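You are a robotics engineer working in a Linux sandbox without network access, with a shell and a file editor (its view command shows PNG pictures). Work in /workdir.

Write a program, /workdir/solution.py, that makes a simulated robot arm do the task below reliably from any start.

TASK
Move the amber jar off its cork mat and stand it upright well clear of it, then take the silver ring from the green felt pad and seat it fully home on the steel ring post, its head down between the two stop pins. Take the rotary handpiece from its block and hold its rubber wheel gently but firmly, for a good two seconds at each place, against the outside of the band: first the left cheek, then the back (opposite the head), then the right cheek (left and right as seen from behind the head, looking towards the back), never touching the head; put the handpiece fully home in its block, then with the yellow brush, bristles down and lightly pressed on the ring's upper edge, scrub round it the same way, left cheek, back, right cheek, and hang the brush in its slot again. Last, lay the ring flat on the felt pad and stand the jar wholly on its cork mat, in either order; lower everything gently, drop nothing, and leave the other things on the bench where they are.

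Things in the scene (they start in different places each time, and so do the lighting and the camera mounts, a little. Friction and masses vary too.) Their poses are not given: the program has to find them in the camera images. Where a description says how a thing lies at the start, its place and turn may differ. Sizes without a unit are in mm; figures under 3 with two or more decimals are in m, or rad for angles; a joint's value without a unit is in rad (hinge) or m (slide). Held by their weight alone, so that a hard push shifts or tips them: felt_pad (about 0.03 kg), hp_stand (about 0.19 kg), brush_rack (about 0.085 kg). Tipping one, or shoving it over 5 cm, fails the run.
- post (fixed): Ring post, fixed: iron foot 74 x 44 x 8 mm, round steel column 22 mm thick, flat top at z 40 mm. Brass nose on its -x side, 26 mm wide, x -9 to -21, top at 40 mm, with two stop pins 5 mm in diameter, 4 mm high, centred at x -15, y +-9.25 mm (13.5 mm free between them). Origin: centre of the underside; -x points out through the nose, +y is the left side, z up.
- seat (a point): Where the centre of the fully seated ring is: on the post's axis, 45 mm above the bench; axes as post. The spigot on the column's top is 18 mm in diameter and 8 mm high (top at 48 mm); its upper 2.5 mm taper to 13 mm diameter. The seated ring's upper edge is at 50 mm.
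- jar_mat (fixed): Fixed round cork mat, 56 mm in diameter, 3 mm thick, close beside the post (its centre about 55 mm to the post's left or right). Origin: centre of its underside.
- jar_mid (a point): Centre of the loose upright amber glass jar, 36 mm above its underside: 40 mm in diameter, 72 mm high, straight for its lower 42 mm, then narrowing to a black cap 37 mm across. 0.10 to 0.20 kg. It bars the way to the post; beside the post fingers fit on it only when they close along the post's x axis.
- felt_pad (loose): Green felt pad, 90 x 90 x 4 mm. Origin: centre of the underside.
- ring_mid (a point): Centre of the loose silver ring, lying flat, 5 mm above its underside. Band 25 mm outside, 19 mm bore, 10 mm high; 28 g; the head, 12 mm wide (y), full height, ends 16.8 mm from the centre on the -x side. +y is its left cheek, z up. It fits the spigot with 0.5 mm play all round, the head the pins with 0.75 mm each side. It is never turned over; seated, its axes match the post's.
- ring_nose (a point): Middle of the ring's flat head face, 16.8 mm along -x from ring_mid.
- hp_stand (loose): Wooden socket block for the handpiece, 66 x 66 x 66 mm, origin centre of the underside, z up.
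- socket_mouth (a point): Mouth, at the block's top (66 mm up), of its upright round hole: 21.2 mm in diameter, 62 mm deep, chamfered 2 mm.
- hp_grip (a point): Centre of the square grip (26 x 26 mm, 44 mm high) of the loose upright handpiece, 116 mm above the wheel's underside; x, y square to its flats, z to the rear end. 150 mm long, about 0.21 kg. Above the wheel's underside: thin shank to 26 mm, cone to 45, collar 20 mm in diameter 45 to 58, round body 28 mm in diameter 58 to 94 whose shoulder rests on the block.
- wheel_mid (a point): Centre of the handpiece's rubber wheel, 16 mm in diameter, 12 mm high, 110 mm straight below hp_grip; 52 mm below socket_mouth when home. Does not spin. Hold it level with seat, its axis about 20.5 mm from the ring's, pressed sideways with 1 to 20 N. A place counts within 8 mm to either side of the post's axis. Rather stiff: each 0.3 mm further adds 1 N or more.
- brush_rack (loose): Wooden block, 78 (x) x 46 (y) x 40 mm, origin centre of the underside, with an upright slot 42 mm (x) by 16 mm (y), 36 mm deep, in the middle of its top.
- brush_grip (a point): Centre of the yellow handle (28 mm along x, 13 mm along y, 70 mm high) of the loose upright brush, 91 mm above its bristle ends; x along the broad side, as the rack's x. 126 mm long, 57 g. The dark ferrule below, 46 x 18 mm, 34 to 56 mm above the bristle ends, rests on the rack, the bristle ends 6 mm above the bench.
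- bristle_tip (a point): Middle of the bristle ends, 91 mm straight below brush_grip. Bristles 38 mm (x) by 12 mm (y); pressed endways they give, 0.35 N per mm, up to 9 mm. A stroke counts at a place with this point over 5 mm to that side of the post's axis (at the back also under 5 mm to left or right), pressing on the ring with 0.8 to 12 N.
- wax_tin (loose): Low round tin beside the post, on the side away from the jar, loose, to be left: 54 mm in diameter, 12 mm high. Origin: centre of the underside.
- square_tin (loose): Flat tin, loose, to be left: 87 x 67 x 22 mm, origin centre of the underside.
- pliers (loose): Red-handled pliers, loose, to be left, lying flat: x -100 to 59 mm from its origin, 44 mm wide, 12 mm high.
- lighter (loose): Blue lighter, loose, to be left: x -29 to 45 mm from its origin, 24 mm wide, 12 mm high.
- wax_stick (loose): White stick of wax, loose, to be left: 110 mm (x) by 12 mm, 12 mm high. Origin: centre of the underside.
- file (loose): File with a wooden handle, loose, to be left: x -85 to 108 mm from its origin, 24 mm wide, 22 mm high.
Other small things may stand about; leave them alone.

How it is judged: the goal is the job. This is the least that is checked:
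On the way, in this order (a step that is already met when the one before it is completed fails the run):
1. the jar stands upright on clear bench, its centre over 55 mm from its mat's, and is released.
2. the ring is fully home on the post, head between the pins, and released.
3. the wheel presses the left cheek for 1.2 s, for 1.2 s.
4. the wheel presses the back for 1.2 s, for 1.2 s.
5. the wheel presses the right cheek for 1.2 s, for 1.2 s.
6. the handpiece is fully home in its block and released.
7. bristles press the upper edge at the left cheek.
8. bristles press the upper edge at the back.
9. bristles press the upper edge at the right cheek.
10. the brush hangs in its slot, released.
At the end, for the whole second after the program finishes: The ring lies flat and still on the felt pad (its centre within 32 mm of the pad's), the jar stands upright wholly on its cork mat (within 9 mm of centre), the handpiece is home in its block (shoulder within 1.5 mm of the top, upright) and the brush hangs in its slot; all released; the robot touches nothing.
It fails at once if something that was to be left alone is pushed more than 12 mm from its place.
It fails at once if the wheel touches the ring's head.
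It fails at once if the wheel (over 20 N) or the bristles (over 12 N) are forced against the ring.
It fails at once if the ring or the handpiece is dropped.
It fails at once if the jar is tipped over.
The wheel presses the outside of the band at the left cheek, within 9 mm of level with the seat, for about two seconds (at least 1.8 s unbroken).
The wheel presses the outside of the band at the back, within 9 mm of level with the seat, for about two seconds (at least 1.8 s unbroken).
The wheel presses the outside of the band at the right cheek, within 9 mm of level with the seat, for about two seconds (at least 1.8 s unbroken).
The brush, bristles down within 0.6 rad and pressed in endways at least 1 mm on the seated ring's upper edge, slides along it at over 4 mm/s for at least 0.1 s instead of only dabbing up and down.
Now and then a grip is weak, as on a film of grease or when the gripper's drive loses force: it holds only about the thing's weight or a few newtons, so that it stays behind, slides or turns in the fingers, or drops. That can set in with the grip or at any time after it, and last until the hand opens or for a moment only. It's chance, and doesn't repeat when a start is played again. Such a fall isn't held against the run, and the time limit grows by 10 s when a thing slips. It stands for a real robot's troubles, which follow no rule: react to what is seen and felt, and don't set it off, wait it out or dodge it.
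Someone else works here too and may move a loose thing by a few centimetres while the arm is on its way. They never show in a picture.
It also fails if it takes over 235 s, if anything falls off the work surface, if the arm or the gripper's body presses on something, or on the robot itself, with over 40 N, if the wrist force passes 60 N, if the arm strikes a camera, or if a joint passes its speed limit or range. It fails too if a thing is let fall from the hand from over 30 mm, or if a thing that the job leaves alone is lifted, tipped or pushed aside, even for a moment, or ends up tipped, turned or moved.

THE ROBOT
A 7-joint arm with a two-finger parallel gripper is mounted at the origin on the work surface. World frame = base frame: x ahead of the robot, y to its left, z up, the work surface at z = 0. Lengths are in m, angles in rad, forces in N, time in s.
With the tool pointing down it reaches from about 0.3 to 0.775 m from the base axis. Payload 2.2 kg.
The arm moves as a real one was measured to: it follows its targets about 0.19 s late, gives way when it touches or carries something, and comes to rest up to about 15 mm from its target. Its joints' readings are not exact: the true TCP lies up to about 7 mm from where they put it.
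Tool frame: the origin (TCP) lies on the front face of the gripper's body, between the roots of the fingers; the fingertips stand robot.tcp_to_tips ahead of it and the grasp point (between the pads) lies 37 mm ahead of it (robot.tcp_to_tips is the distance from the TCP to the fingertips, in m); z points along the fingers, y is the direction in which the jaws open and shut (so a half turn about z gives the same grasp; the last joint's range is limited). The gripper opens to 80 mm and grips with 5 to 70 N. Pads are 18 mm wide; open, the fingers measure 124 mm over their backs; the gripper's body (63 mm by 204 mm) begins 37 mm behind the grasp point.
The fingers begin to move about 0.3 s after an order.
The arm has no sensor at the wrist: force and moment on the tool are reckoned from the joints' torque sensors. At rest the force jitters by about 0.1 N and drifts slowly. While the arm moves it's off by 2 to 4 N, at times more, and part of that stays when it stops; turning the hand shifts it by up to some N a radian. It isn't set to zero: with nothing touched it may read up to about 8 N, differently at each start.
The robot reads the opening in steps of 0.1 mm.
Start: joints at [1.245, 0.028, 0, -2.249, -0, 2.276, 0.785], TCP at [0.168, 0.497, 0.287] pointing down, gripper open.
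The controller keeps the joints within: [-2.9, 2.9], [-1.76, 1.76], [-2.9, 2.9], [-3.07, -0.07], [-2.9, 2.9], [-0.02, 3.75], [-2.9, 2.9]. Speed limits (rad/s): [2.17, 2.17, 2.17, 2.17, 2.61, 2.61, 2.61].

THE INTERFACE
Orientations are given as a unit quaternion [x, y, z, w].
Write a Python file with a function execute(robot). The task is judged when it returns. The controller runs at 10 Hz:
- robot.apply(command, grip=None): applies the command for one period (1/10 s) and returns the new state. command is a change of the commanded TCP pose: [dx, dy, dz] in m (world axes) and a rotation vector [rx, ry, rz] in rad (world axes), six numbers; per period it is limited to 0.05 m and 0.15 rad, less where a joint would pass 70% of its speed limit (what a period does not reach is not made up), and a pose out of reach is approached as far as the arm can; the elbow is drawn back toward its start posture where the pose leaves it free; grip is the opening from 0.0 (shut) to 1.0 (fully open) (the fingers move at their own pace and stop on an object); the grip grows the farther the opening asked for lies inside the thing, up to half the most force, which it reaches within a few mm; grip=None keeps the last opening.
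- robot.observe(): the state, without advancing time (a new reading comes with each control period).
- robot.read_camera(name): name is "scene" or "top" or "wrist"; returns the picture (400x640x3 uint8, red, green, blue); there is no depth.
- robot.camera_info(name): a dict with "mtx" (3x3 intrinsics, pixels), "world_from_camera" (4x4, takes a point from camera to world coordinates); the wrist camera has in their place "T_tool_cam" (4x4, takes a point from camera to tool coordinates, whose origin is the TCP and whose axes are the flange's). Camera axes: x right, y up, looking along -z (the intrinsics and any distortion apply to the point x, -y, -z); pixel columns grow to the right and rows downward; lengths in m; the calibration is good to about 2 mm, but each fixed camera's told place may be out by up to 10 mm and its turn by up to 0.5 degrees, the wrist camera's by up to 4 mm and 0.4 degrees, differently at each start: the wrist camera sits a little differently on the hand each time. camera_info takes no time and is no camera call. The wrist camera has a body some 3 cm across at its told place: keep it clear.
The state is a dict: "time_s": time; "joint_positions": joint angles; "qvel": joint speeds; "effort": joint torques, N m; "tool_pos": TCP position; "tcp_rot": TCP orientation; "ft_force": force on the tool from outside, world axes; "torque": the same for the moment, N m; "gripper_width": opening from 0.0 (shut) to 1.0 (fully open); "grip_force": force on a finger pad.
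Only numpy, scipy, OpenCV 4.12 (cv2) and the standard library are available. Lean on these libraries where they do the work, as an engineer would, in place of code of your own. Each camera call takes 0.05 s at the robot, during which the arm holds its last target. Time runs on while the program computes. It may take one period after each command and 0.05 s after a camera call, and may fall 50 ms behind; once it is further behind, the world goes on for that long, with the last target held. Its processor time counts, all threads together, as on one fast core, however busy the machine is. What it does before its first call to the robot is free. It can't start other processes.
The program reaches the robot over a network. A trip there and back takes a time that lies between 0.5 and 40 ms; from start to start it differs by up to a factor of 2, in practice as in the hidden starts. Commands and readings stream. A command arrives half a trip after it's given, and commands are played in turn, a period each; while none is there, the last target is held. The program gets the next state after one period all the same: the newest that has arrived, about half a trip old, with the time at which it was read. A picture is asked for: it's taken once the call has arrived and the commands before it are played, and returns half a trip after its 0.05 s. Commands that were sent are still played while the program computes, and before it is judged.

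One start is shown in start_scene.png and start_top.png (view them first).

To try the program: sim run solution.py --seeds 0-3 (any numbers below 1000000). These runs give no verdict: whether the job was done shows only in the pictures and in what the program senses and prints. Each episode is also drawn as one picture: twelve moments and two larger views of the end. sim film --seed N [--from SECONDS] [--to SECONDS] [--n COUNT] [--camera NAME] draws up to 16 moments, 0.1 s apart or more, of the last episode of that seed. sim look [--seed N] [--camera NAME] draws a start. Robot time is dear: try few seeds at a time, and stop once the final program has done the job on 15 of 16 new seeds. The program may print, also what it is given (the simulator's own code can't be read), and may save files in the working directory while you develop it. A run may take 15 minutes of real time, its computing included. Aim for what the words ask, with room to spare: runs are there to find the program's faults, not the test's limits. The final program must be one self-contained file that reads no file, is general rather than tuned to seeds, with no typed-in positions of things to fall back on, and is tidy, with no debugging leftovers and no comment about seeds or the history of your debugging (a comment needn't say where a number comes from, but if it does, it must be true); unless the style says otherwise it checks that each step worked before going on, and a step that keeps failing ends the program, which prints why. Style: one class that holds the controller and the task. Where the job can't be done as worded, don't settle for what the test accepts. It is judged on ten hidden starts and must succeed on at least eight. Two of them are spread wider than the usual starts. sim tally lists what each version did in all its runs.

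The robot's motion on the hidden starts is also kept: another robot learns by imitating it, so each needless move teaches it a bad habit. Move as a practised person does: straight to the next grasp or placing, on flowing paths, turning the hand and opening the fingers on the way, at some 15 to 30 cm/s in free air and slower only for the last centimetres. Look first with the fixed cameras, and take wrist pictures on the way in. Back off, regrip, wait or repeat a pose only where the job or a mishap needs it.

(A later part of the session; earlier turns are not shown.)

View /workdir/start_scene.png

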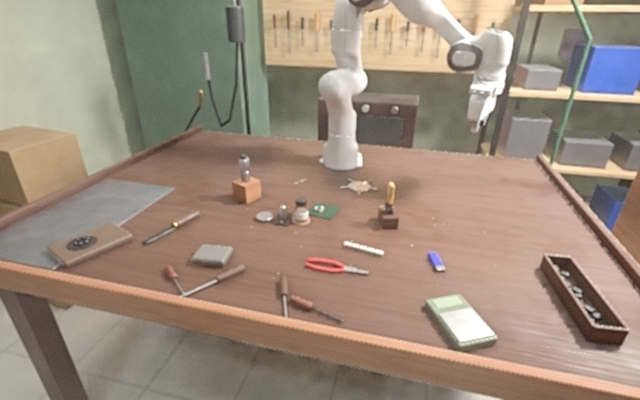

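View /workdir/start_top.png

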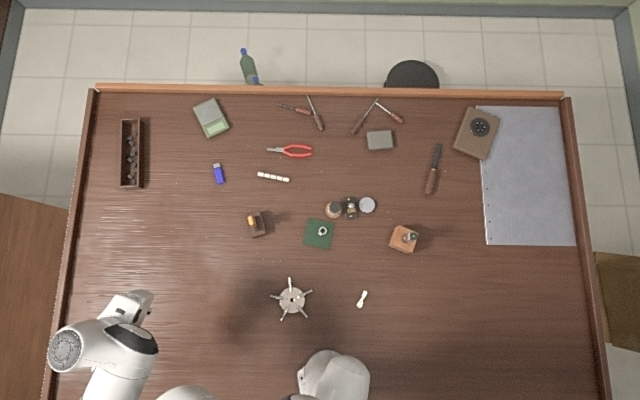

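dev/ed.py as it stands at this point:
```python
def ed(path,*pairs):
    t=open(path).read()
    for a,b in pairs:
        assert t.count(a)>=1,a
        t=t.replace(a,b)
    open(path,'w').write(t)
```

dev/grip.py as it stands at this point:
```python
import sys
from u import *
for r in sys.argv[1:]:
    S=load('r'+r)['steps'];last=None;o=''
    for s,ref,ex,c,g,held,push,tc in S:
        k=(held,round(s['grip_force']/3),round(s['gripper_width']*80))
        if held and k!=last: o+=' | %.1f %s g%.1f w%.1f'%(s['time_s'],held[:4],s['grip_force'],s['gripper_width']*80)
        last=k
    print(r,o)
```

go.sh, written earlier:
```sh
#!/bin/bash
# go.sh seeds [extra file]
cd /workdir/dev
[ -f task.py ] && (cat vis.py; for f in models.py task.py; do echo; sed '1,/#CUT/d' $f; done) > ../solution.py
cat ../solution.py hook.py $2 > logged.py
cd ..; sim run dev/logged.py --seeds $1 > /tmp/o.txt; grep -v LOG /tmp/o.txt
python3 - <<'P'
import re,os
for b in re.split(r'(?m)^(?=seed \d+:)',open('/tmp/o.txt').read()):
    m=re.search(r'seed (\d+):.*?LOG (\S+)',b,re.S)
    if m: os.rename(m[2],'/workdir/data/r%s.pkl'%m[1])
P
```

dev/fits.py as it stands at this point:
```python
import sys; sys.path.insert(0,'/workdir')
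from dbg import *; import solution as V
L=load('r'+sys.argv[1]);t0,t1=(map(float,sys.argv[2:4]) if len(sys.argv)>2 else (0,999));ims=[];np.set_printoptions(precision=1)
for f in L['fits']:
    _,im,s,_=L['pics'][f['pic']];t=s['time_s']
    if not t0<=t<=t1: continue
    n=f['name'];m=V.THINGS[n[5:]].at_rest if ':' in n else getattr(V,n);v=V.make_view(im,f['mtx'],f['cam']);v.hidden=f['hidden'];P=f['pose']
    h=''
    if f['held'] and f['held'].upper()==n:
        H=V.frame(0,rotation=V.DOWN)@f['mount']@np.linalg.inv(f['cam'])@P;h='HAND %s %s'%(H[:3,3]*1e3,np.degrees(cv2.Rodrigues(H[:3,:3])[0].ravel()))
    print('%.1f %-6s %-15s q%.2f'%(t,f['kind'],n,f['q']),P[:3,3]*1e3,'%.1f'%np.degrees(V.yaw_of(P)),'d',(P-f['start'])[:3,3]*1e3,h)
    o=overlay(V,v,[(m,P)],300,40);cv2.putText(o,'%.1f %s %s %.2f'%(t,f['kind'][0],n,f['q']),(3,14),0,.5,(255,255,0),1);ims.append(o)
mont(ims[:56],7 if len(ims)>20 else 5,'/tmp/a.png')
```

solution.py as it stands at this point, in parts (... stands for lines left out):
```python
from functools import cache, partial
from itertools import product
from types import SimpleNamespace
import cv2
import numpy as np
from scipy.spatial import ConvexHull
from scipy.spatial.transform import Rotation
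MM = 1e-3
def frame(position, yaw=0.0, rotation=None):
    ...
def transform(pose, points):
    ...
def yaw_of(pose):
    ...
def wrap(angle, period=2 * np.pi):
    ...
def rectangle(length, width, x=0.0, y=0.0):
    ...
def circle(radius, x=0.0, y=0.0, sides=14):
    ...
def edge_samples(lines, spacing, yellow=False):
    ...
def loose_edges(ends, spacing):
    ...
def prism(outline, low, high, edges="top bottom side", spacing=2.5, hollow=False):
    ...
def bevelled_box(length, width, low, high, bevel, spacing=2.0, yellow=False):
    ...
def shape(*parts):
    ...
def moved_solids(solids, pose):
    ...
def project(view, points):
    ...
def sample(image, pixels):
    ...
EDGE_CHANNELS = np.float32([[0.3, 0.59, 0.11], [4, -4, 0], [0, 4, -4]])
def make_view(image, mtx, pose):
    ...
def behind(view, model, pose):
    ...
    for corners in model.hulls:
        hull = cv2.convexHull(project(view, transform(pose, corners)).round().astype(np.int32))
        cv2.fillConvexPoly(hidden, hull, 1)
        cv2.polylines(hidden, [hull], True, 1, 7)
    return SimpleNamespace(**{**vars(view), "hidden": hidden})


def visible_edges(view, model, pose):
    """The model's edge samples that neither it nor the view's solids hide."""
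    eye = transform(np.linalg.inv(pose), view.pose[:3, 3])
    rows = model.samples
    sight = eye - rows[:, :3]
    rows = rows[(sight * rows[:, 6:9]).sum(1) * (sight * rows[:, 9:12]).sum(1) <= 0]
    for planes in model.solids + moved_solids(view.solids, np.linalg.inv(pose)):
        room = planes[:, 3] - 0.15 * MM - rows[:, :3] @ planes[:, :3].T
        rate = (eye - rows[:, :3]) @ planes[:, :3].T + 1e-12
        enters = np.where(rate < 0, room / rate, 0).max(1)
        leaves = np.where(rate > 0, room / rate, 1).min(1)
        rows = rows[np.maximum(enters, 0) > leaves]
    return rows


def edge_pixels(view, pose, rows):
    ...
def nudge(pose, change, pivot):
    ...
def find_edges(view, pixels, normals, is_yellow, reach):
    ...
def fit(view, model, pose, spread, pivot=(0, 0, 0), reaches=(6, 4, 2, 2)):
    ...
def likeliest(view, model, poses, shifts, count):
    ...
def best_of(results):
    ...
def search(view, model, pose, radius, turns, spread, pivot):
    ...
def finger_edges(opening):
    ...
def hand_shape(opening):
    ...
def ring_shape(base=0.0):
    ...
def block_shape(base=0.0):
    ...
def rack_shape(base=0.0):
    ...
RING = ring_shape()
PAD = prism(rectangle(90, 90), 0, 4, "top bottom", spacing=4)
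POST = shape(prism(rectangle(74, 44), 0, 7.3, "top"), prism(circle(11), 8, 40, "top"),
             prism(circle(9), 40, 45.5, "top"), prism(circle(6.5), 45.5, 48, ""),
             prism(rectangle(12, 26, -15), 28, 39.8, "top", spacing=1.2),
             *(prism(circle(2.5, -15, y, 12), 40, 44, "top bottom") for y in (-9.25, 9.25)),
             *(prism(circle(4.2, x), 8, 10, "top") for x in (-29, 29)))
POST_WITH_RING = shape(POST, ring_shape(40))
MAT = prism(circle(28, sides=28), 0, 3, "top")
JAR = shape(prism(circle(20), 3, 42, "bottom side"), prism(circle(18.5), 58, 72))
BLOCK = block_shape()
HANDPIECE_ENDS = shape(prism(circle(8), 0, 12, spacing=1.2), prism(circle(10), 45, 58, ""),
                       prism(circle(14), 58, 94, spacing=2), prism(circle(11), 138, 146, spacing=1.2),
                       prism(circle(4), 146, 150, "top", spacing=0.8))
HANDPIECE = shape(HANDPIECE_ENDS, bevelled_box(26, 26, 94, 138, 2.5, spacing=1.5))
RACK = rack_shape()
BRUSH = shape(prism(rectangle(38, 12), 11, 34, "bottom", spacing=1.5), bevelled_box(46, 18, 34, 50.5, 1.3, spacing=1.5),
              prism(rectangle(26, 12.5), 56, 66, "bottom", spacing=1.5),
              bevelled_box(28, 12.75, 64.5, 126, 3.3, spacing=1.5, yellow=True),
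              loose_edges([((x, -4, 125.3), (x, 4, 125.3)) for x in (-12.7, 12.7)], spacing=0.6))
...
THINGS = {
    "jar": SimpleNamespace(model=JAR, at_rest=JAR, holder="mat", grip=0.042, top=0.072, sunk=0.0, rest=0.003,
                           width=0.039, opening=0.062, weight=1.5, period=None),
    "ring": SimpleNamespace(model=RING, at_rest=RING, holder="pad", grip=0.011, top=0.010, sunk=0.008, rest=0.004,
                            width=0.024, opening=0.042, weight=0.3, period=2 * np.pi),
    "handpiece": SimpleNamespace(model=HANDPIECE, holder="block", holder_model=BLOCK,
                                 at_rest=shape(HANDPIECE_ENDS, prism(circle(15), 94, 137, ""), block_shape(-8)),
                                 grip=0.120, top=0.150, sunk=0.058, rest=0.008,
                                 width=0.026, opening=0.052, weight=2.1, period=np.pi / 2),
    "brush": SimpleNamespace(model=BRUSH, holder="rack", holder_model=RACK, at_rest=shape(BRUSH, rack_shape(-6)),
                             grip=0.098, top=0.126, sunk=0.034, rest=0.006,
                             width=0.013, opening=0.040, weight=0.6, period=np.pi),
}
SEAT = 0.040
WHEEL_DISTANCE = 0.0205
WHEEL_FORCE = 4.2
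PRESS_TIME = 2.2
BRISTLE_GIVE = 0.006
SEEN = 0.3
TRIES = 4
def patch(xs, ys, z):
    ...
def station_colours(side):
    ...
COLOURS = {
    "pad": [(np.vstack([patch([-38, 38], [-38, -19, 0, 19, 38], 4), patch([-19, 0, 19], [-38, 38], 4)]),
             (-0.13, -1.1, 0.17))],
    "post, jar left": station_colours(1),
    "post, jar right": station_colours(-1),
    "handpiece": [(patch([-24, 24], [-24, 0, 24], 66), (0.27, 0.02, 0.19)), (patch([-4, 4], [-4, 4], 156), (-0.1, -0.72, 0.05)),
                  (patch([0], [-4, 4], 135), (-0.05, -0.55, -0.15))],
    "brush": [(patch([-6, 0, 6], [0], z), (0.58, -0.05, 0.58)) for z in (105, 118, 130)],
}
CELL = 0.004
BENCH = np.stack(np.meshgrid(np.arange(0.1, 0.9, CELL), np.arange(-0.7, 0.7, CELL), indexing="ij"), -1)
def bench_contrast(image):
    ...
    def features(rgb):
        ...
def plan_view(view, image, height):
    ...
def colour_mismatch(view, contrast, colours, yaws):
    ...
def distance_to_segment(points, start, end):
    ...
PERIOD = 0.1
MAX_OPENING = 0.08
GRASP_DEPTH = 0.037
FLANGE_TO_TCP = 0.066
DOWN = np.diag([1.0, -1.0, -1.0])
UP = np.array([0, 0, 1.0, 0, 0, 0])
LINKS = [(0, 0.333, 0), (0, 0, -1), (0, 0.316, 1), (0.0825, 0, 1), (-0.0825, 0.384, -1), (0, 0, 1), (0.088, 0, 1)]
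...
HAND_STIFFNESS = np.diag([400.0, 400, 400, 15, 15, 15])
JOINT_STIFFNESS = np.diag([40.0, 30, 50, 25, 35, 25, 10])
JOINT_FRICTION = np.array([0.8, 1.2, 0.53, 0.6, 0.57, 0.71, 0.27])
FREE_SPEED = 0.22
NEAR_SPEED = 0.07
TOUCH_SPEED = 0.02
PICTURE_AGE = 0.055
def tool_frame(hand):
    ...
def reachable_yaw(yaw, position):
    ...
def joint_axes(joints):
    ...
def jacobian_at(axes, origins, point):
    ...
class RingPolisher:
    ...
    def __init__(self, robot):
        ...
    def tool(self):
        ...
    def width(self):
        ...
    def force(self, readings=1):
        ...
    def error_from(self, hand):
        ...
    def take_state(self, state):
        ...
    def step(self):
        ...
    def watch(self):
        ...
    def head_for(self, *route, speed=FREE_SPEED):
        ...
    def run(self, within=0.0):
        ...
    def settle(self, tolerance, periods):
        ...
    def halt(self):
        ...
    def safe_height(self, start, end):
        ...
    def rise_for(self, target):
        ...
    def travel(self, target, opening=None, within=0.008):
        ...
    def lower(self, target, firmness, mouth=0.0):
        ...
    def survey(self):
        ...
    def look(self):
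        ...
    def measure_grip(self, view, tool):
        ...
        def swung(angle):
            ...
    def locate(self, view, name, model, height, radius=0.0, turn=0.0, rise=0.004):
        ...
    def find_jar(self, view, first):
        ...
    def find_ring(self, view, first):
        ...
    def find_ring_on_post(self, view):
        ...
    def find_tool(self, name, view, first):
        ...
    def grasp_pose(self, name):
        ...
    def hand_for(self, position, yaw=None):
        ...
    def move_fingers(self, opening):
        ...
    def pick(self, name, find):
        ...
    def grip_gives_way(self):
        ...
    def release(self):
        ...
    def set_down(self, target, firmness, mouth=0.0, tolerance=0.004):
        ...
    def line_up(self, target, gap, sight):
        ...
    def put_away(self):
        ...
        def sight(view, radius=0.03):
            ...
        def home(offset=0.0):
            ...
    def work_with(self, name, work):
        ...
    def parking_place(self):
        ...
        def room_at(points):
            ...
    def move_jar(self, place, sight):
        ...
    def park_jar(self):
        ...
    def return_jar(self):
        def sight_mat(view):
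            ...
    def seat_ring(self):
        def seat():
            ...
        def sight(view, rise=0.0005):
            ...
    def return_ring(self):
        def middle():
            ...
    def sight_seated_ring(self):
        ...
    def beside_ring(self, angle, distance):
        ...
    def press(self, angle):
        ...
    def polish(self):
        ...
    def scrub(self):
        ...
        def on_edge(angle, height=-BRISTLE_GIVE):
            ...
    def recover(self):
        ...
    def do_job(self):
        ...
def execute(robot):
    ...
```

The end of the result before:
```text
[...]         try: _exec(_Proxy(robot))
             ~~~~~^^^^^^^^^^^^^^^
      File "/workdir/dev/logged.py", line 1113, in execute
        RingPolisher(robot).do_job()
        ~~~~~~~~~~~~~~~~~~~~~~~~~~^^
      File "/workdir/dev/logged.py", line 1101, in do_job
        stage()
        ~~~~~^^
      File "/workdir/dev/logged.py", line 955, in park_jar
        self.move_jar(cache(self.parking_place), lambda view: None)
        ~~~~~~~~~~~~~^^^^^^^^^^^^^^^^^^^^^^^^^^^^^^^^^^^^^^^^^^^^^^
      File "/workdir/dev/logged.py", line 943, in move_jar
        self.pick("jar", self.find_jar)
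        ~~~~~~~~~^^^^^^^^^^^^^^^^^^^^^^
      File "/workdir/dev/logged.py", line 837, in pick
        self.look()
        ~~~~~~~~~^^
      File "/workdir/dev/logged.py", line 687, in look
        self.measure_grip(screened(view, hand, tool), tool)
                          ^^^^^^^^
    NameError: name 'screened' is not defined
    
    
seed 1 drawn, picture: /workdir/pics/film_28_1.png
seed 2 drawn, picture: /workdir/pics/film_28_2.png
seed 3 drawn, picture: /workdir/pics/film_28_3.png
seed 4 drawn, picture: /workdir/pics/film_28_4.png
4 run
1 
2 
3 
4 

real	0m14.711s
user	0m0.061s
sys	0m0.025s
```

```bash
cd /workdir/dev; python3 - <<'E'
from ed import ed
ed('vis.py',("def visible_edges",'''def screened(view, model, pose):
    """The view with the model standing in it, hiding only what really is farther away."""
    return SimpleNamespace(**{**vars(view), "solids": view.solids + moved_solids(model.solids, pose)})


def visible_edges'''))
ed('fits.py',("for f in L['fits']:","""B={}
for f in L['fits']:
    k=f['pic'],f['name']
    if k not in B or f['q']>B[k]['q']+.02: B[k]=f
for f in B.values():"""))
ed('go.sh',("cat ../solution.py hook","python3 lint.py || exit 1\ncat ../solution.py hook"))
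E
cat > lint.py <<'E'
import ast,builtins,sys,re
src=open('/workdir/solution.py').read();T=ast.parse(src)
d={n.id for n in ast.walk(T) if isinstance(n,ast.Name) and not isinstance(n.ctx,ast.Load)}|{n.name for n in ast.walk(T) if isinstance(n,(ast.FunctionDef,ast.ClassDef,ast.ExceptHandler))}|{n.arg for n in ast.walk(T) if isinstance(n,ast.arg)}|{n.asname or n.name for n in ast.walk(T) if isinstance(n,ast.alias)}
u={n.id for n in ast.walk(T) if isinstance(n,ast.Name) and isinstance(n.ctx,ast.Load)}
A=[n for n in ast.walk(T) if isinstance(n,ast.Attribute) and getattr(n.value,'id','')=='self']
bad=(u-d-set(dir(builtins)))|({n.attr for n in A}-{n.attr for n in A if isinstance(n.ctx,ast.Store)}-d)
un=d-u-{n.attr for n in ast.walk(T) if isinstance(n,ast.Attribute)}-{'_','__init__','execute',None}
if bad or un: print('undefined',bad,'unused',un)
sys.exit(bool(bad))
E
time ./go.sh 1-2; python3 grip.py 1 2; python3 fits.py 1
```

View /tmp/a.png

```text
undefined set() unused {'total'}
seed 1: ran (81.45 s, 0.88 s of it while the program computed)
  peaks (forces smoothed over 0.04 s; joint_speed as a share of its limit): {'wrist_N': 7.71, 'joint_speed': 0.47}
  printed:
    [80.1] The job is done.
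    jar@9 +2.2 | ring@18 +0.4 | hand@46 +0.6 | brus@64 -0.4 | ring@71 -1.7 | jar@79 +1.1
seed 2: ran (14.18 s, 0.33 s of it while the program computed)
  peaks (forces smoothed over 0.04 s; joint_speed as a share of its limit): {'wrist_N': 7.64, 'joint_speed': 0.34}
  printed:
    [8.8] Trying again: the jar does not come down flat.
    [10.2] Trying again: the jar does not come down flat.
    [11.5] Trying again: the jar does not come down flat.
    [12.9] Stopped: the jar does not come down flat.
    jar@9 +10.8 | jar@10 +11.1 | jar@11 +11.3 | jar@13 +11.1
seed 1 drawn, picture: /workdir/pics/film_30_1.png
seed 2 drawn, picture: /workdir/pics/film_30_2.png
2 run
1  | 6.3 jar g35.0 w38.7 | 14.9 ring g35.0 w23.3 | 24.3 hand g34.9 w25.6 | 52.4 brus g34.7 w12.8 | 68.2 ring g35.0 w23.3 | 76.4 jar g35.0 w38.7
2  | 6.5 jar g35.0 w38.8
3.5 search POST            q0.64 [606.1   7.4   1.5] 19.7 d [ 14.1 -16.6   1.5] 
3.5 fit    JAR             q0.63 [627.9 -49.5   4.8] 1.1 d [ 3.5 -5.1  0.3] 
4.3 fit    JAR             q0.61 [623.7 -48.1   5.2] -3.0 d [-4.3  1.2  0.5] 
6.2 fit    JAR             q0.51 [623.5 -47.2   6.2] 109.7 d [-0.3  0.8  1. ] HAND [  0.1  -0.  -77. ] [0.  1.6 0. ]
7.4 fit    JAR             q0.46 [ 623.6 -119.9   32.8] 109.5 d [ 0.3 -1.1  0.4] HAND [ -1.    0.  -76.6] [-0.   2.8  0. ]
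12.0 fit    PAD             q0.85 [ 435.7 -105.6    3.4] 9.2 d [-2.2 -1.   1.9] 
12.0 search RING            q0.81 [ 435.2 -105.8    7.3] 50.9 d [ 0.1  0.1 -0. ] 
13.2 fit    PAD             q0.91 [ 435.6 -102.4    3.2] 9.7 d [-0.1  3.3 -0.2] 
13.2 fit    RING            q0.76 [ 435.3 -102.6    7.1] 52.1 d [ 0.1  3.2 -0. ] 
14.8 fit    RING            q0.60 [ 435.2 -103.4    6.4] 52.2 d [-0.3 -0.5 -0.8] HAND [ -0.5  -0.1 -48. ] [-0.   0.8  0.2]
16.4 fit    RING            q0.61 [588.2  -0.2  78.2] 22.3 d [-0.1 -0.1 -0.2] HAND [ -0.6  -0.1 -48.3] [-0.   1.1 -0.1]
16.4 search POST            q0.58 [602.9  11.5   2.6] 19.7 d [-3.   4.2  1.1] 
17.1 fit    RING            q0.63 [603.2  11.7  59.7] 19.7 d [ 0.2 -0.   0.2] HAND [ -0.4  -0.1 -48.1] [-0.   1.  -0.3]
17.1 fit    POST            q0.65 [602.9  11.2   2.6] 19.8 d [ 0.2 -0.5 -0. ] 
19.4 fit    POST            q0.65 [603.1  11.    2.8] 20.3 d [ 0.2 -0.2 -0.1] 
19.4 search RING            q0.70 [603.3  11.6  42.8] 19.2 d [ 0.1  0.6 -0. ] 
20.7 search rest:handpiece  q0.60 [ 538.1 -270.2   12.8] -14.2 d [-3.8 -9.5  3.3] 
20.7 fit    HANDPIECE       q0.57 [ 538.1 -270.1   13.3] -32.1 d [ 1.1 -2.   0.6] 
22.0 fit    rest:handpiece  q0.66 [ 537.4 -267.6   12.2] -13.9 d [ 0.3  0.1 -1.1] 
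22.0 fit    HANDPIECE       q0.58 [ 536.5 -267.4   11.1] -28.9 d [ 0.1 -2.4 -1. ] 
24.2 fit    HANDPIECE       q0.37 [ 536.6 -264.4   11.8] 61.2 d [0.8 1.  0.8] HAND [   0.9   -0.3 -156.7] [-0.1  0.4  0. ]
25.0 fit    HANDPIECE       q0.47 [ 539.  -262.4   65.5] 61.2 d [1.2 1.4 0.2] HAND [   2.6   -0.4 -156.5] [-0.2 -0.2  0. ]
26.4 fit    HANDPIECE       q0.44 [581.4   5.7  85.4] 25.0 d [-1.9 -1.3  0.8] HAND [   0.4   -0.4 -155.7] [-0.2  0.9  0. ]
26.4 fit    POST_WITH_RING  q0.64 [605.    7.9   2.8] 19.9 d [ 1.8 -3.1 -0. ] 
27.4 fit    HANDPIECE       q0.42 [593.5  33.8  43.9] 19.9 d [-0.1 -0.3 -0.3] HAND [   0.2   -0.3 -156. ] [-0.1  0.9  0. ]
27.4 fit    POST_WITH_RING  q0.69 [605.6   9.    2.8] 19.2 d [0.6 0.9 0. ] 
32.4 fit    HANDPIECE       q0.47 [630.6  18.3  41.8] 106.3 d [ 0.4 -0.4 -0.7] HAND [  -0.2   -0.3 -156.7] [-0.1  1.   0. ]
32.4 fit    POST_WITH_RING  q0.61 [605.7   7.2   2.8] 17.7 d [ 0.3 -1.7 -0. ] 
37.6 fit    HANDPIECE       q0.47 [615.5 -18.3  43.2] 19.1 d [ 0.4 -0.5  0.2] HAND [  -0.1   -0.6 -156.4] [-0.2  1.   0. ]
37.6 fit    POST_WITH_RING  q0.61 [602.6   8.6   2.9] 18.1 d [-3.   1.3  0. ] 
42.5 fit    HANDPIECE       q0.50 [ 540.3 -237.3  101.3] 17.8 d [ 0.2 -0.7  0.1] HAND [  -0.    -0.7 -156.3] [-0.3  0.9  0. ]
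42.5 fit    BLOCK           q0.66 [ 538.  -268.3    3.9] -14.9 d [ 1.3 -4.   0. ] 
43.1 fit    HANDPIECE       q0.50 [ 536.2 -267.3   81.6] 18.0 d [ 0.4 -0.7  0. ] HAND [   0.1   -0.8 -156.3] [-0.3  0.9  0. ]
43.1 fit    BLOCK           q0.65 [ 536.6 -267.6    3.9] -14.2 d [-1.4  0.5 -0. ] 
49.4 fit    rest:brush      q0.60 [504.  267.7   9.1] 8.3 d [-1.9  0.4  1.6] 
50.1 fit    rest:brush      q0.56 [504.1 266.3  11.4] 13.2 d [ 1.9 -2.1  2.3] 
52.3 fit    BRUSH           q0.54 [502.8 268.2  10.6] 13.4 d [-0.9  0.6 -0.7] HAND [   0.2    0.8 -134.8] [ 0.4 -0.8  0.1]
52.8 fit    BRUSH           q0.54 [503.9 267.4  38.2] 13.3 d [0.3 0.8 0. ] HAND [   0.6    0.7 -134.8] [ 0.4 -1.1  0.1]
54.2 fit    BRUSH           q0.58 [584.1  44.7  82.8] 17.3 d [-0.7  0.5 -0.4] HAND [   0.1    0.7 -135.2] [ 0.3 -0.8  0.1]
54.2 fit    POST_WITH_RING  q0.62 [605.6   9.4   2.9] 18.4 d [3.1 0.9 0. ] 
54.8 fit    BRUSH           q0.57 [596.9  18.3  65.4] 18.4 d [-0.3  0.7 -0.2] HAND [   0.     0.7 -135.4] [ 0.4 -0.9  0.1]
58.7 fit    BRUSH           q0.55 [607.7  -1.6  47.7] 18.3 d [-0.1  0.6 -0. ] HAND [   0.1    0.7 -135.4] [ 0.3 -0.9  0.1]
60.6 fit    BRUSH           q0.57 [511.2 241.6  74.8] 14.0 d [0.6 0.9 0.5] HAND [   0.9    0.8 -134.9] [ 0.4 -1.4  0.1]
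60.6 fit    RACK            q0.59 [504.3 265.3   4.7] 10.5 d [ 1.5 -2.9  0.1] 
61.1 fit    BRUSH           q0.54 [500.9 264.7  52.9] 11.0 d [-0.5  0.6 -0.1] HAND [   0.5    0.6 -135. ] [ 0.4 -1.1  0.1]
61.1 fit    RACK            q0.62 [504.3 266.2   4.7] 11.7 d [0.  0.9 0. ] 
66.0 fit    POST            q0.58 [606.3   9.5   2.8] 20.2 d [ 0.9 -0.1 -0.1] 
66.0 search RING            q0.75 [605.    9.9  42.8] 15.4 d [-1.3  0.5  0. ] 
66.7 fit    POST            q0.61 [603.4  10.2   2.7] 19.9 d [-2.9  0.8 -0.2] 
66.7 search RING            q0.73 [602.8  10.4  42.6] 16.1 d [-0.6  0.1 -0. ] 
68.2 fit    RING            q0.66 [602.3  11.8  43.3] 17.0 d [-0.1 -0.1  0.7] HAND [  0.   -0.1 -48.2] [-0.   0.2  0.8]
69.5 fit    RING            q0.61 [479.6 -75.9  60.7] 16.8 d [-0.2 -0.2 -0.2] HAND [ -0.3  -0.1 -48.4] [-0.   0.4  0.8]
69.5 fit    PAD             q0.65 [ 438.  -104.4    3.8] 9.0 d [ 2.4 -2.   0.7] 
73.7 fit    JAR             q0.67 [ 625.6 -130.9    3.1] 103.8 d [ 0.7  0.8 -0.6] 
74.4 fit    JAR             q0.64 [ 625.5 -130.8    2.6] 100.9 d [-0.1  0.2 -0.5] 
76.3 fit    JAR             q0.52 [ 625.6 -130.4    3.5] 110.0 d [-0.1  0.4  0.9] HAND [ -0.7  -0.  -76.9] [-0.   1.8  0. ]
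77.5 fit    JAR             q0.55 [626.8 -56.2  33.1] 110.3 d [ 0.1 -0.1 -0.1] HAND [ -0.8  -0.  -77. ] [-0.   1.9  0. ]
77.5 fit    MAT             q0.91 [623.1 -46.5   2.2] 17.0 d [-1.3 -2.   0.7] 
80.1 fit    JAR             q0.62 [623.9 -47.2   5.9] 106.6 d [ 0.2 -0.2 -0.4] 
80.1 fit    MAT             q0.90 [623.6 -47.9   2.5] 15.1 d [ 0.5 -1.4  0.3] 

real	1m34.645s
user	0m0.160s
sys	0m0.012s
```

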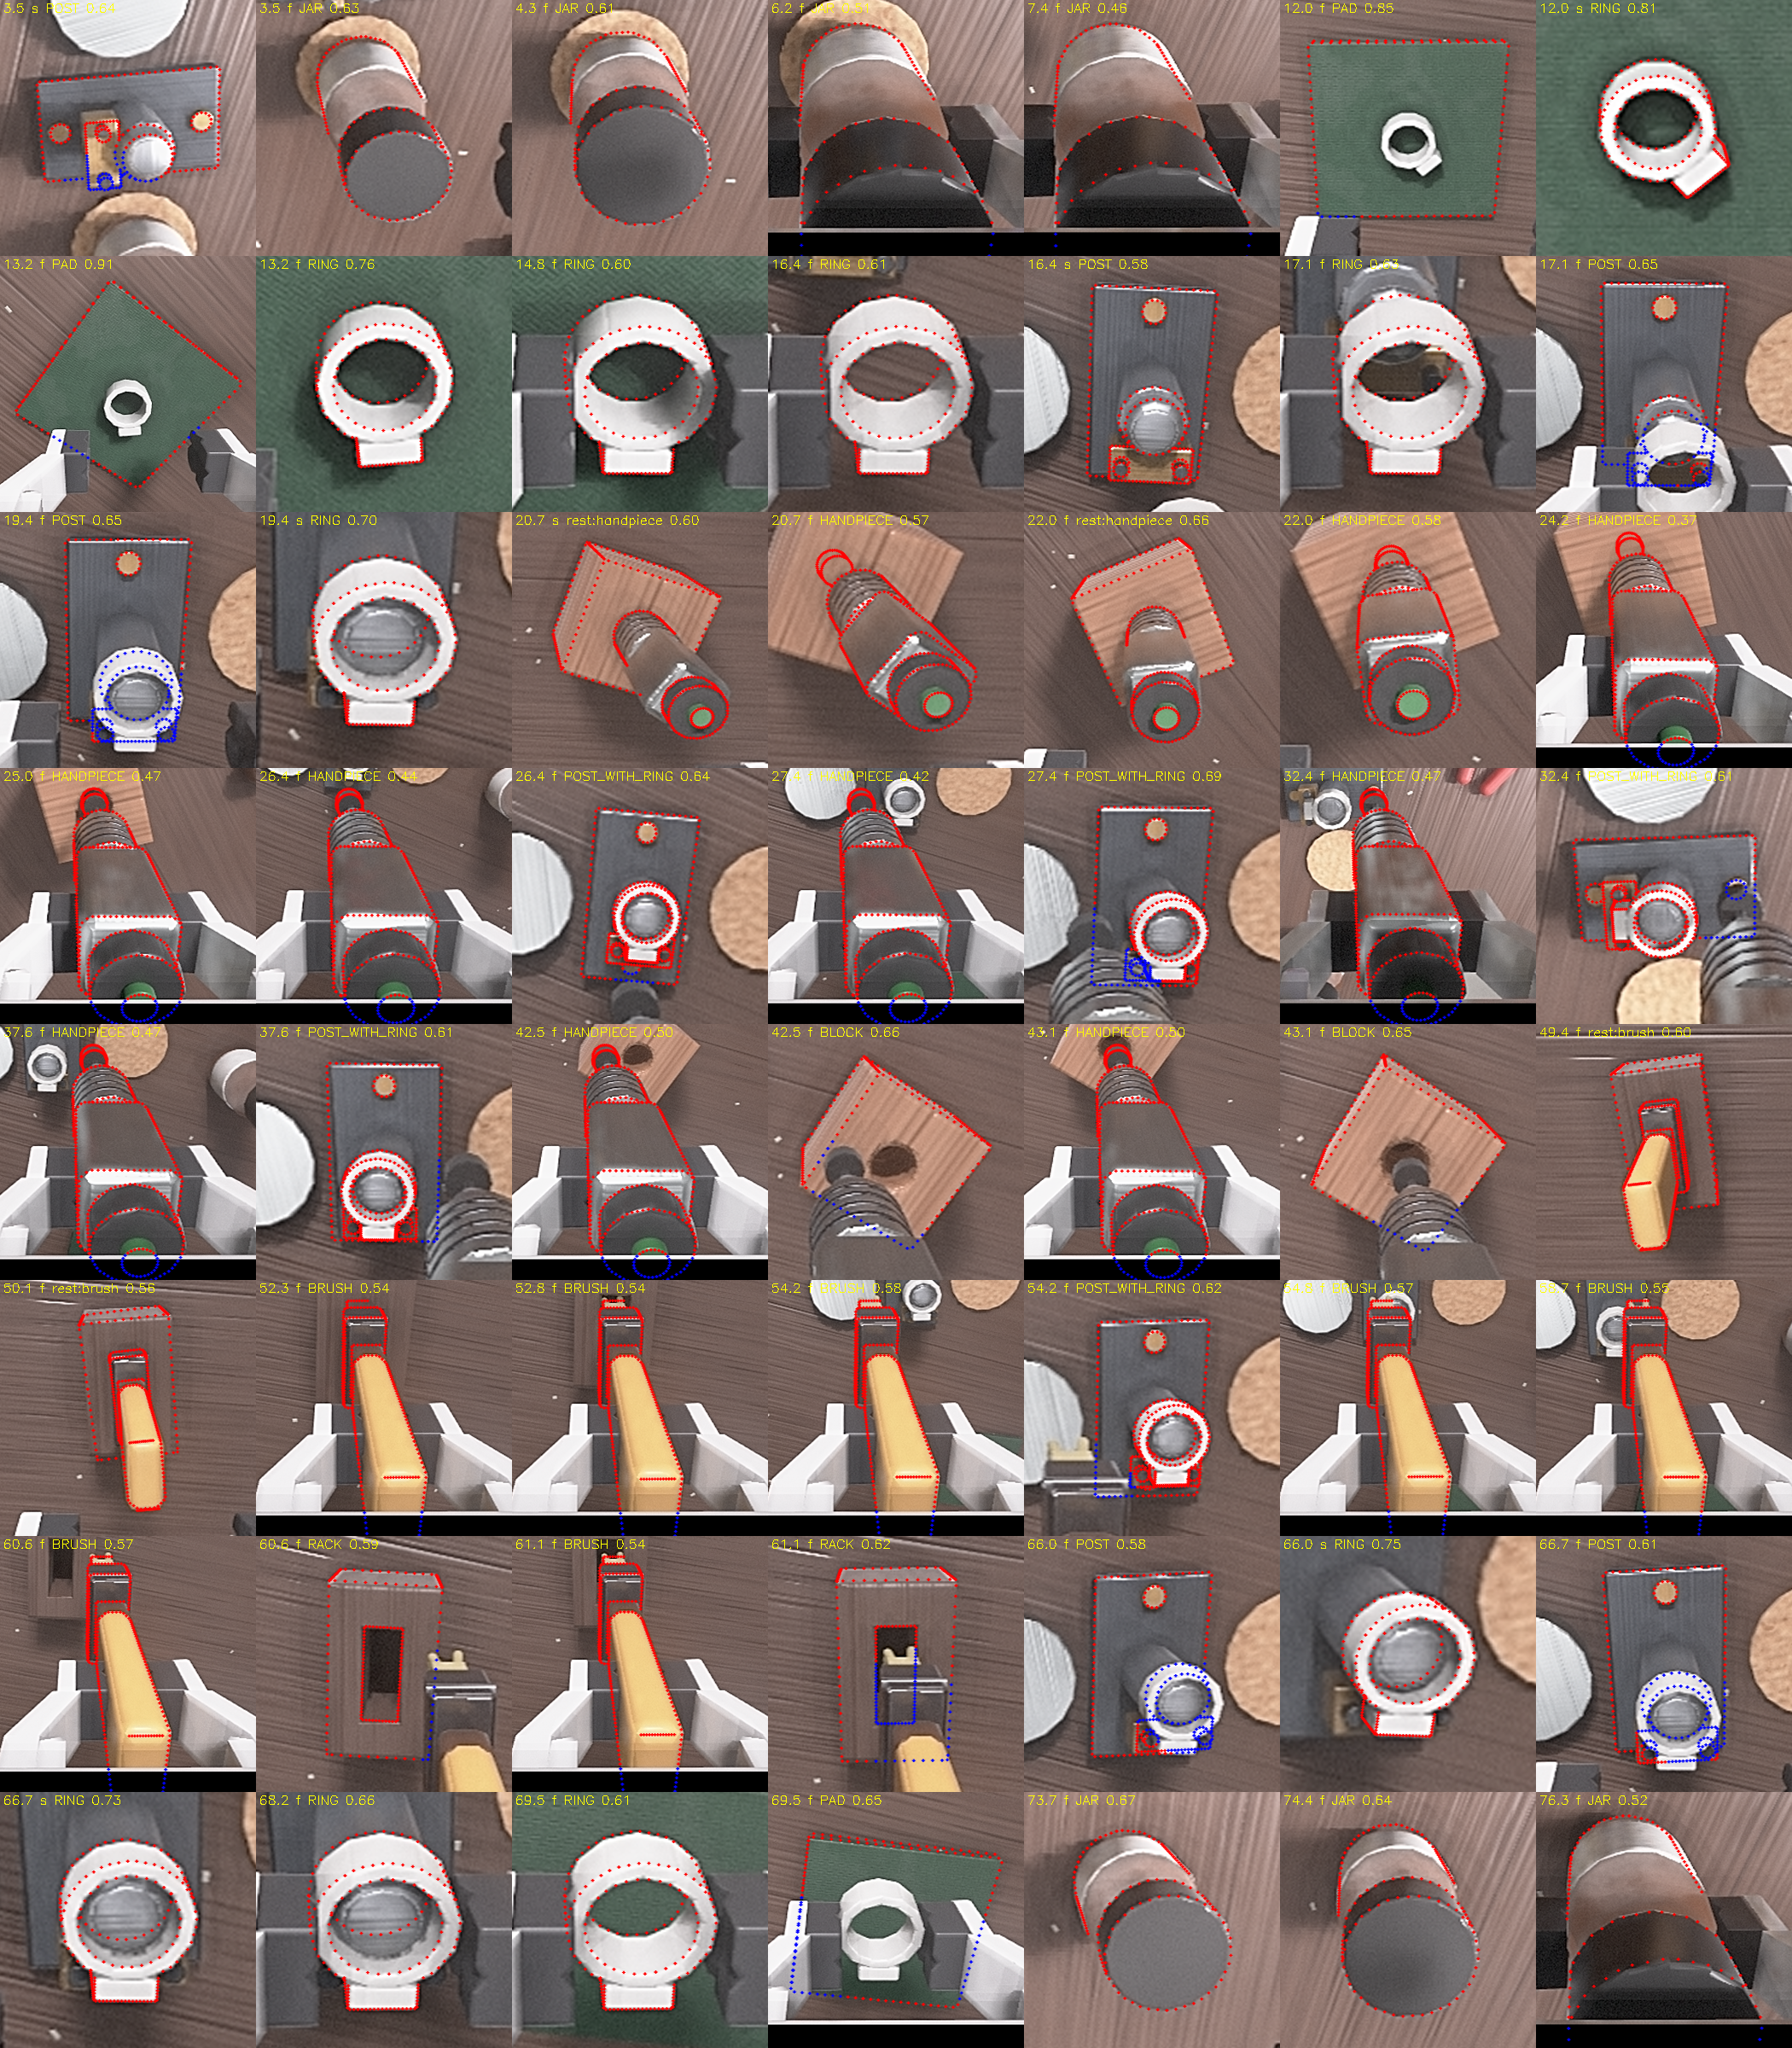

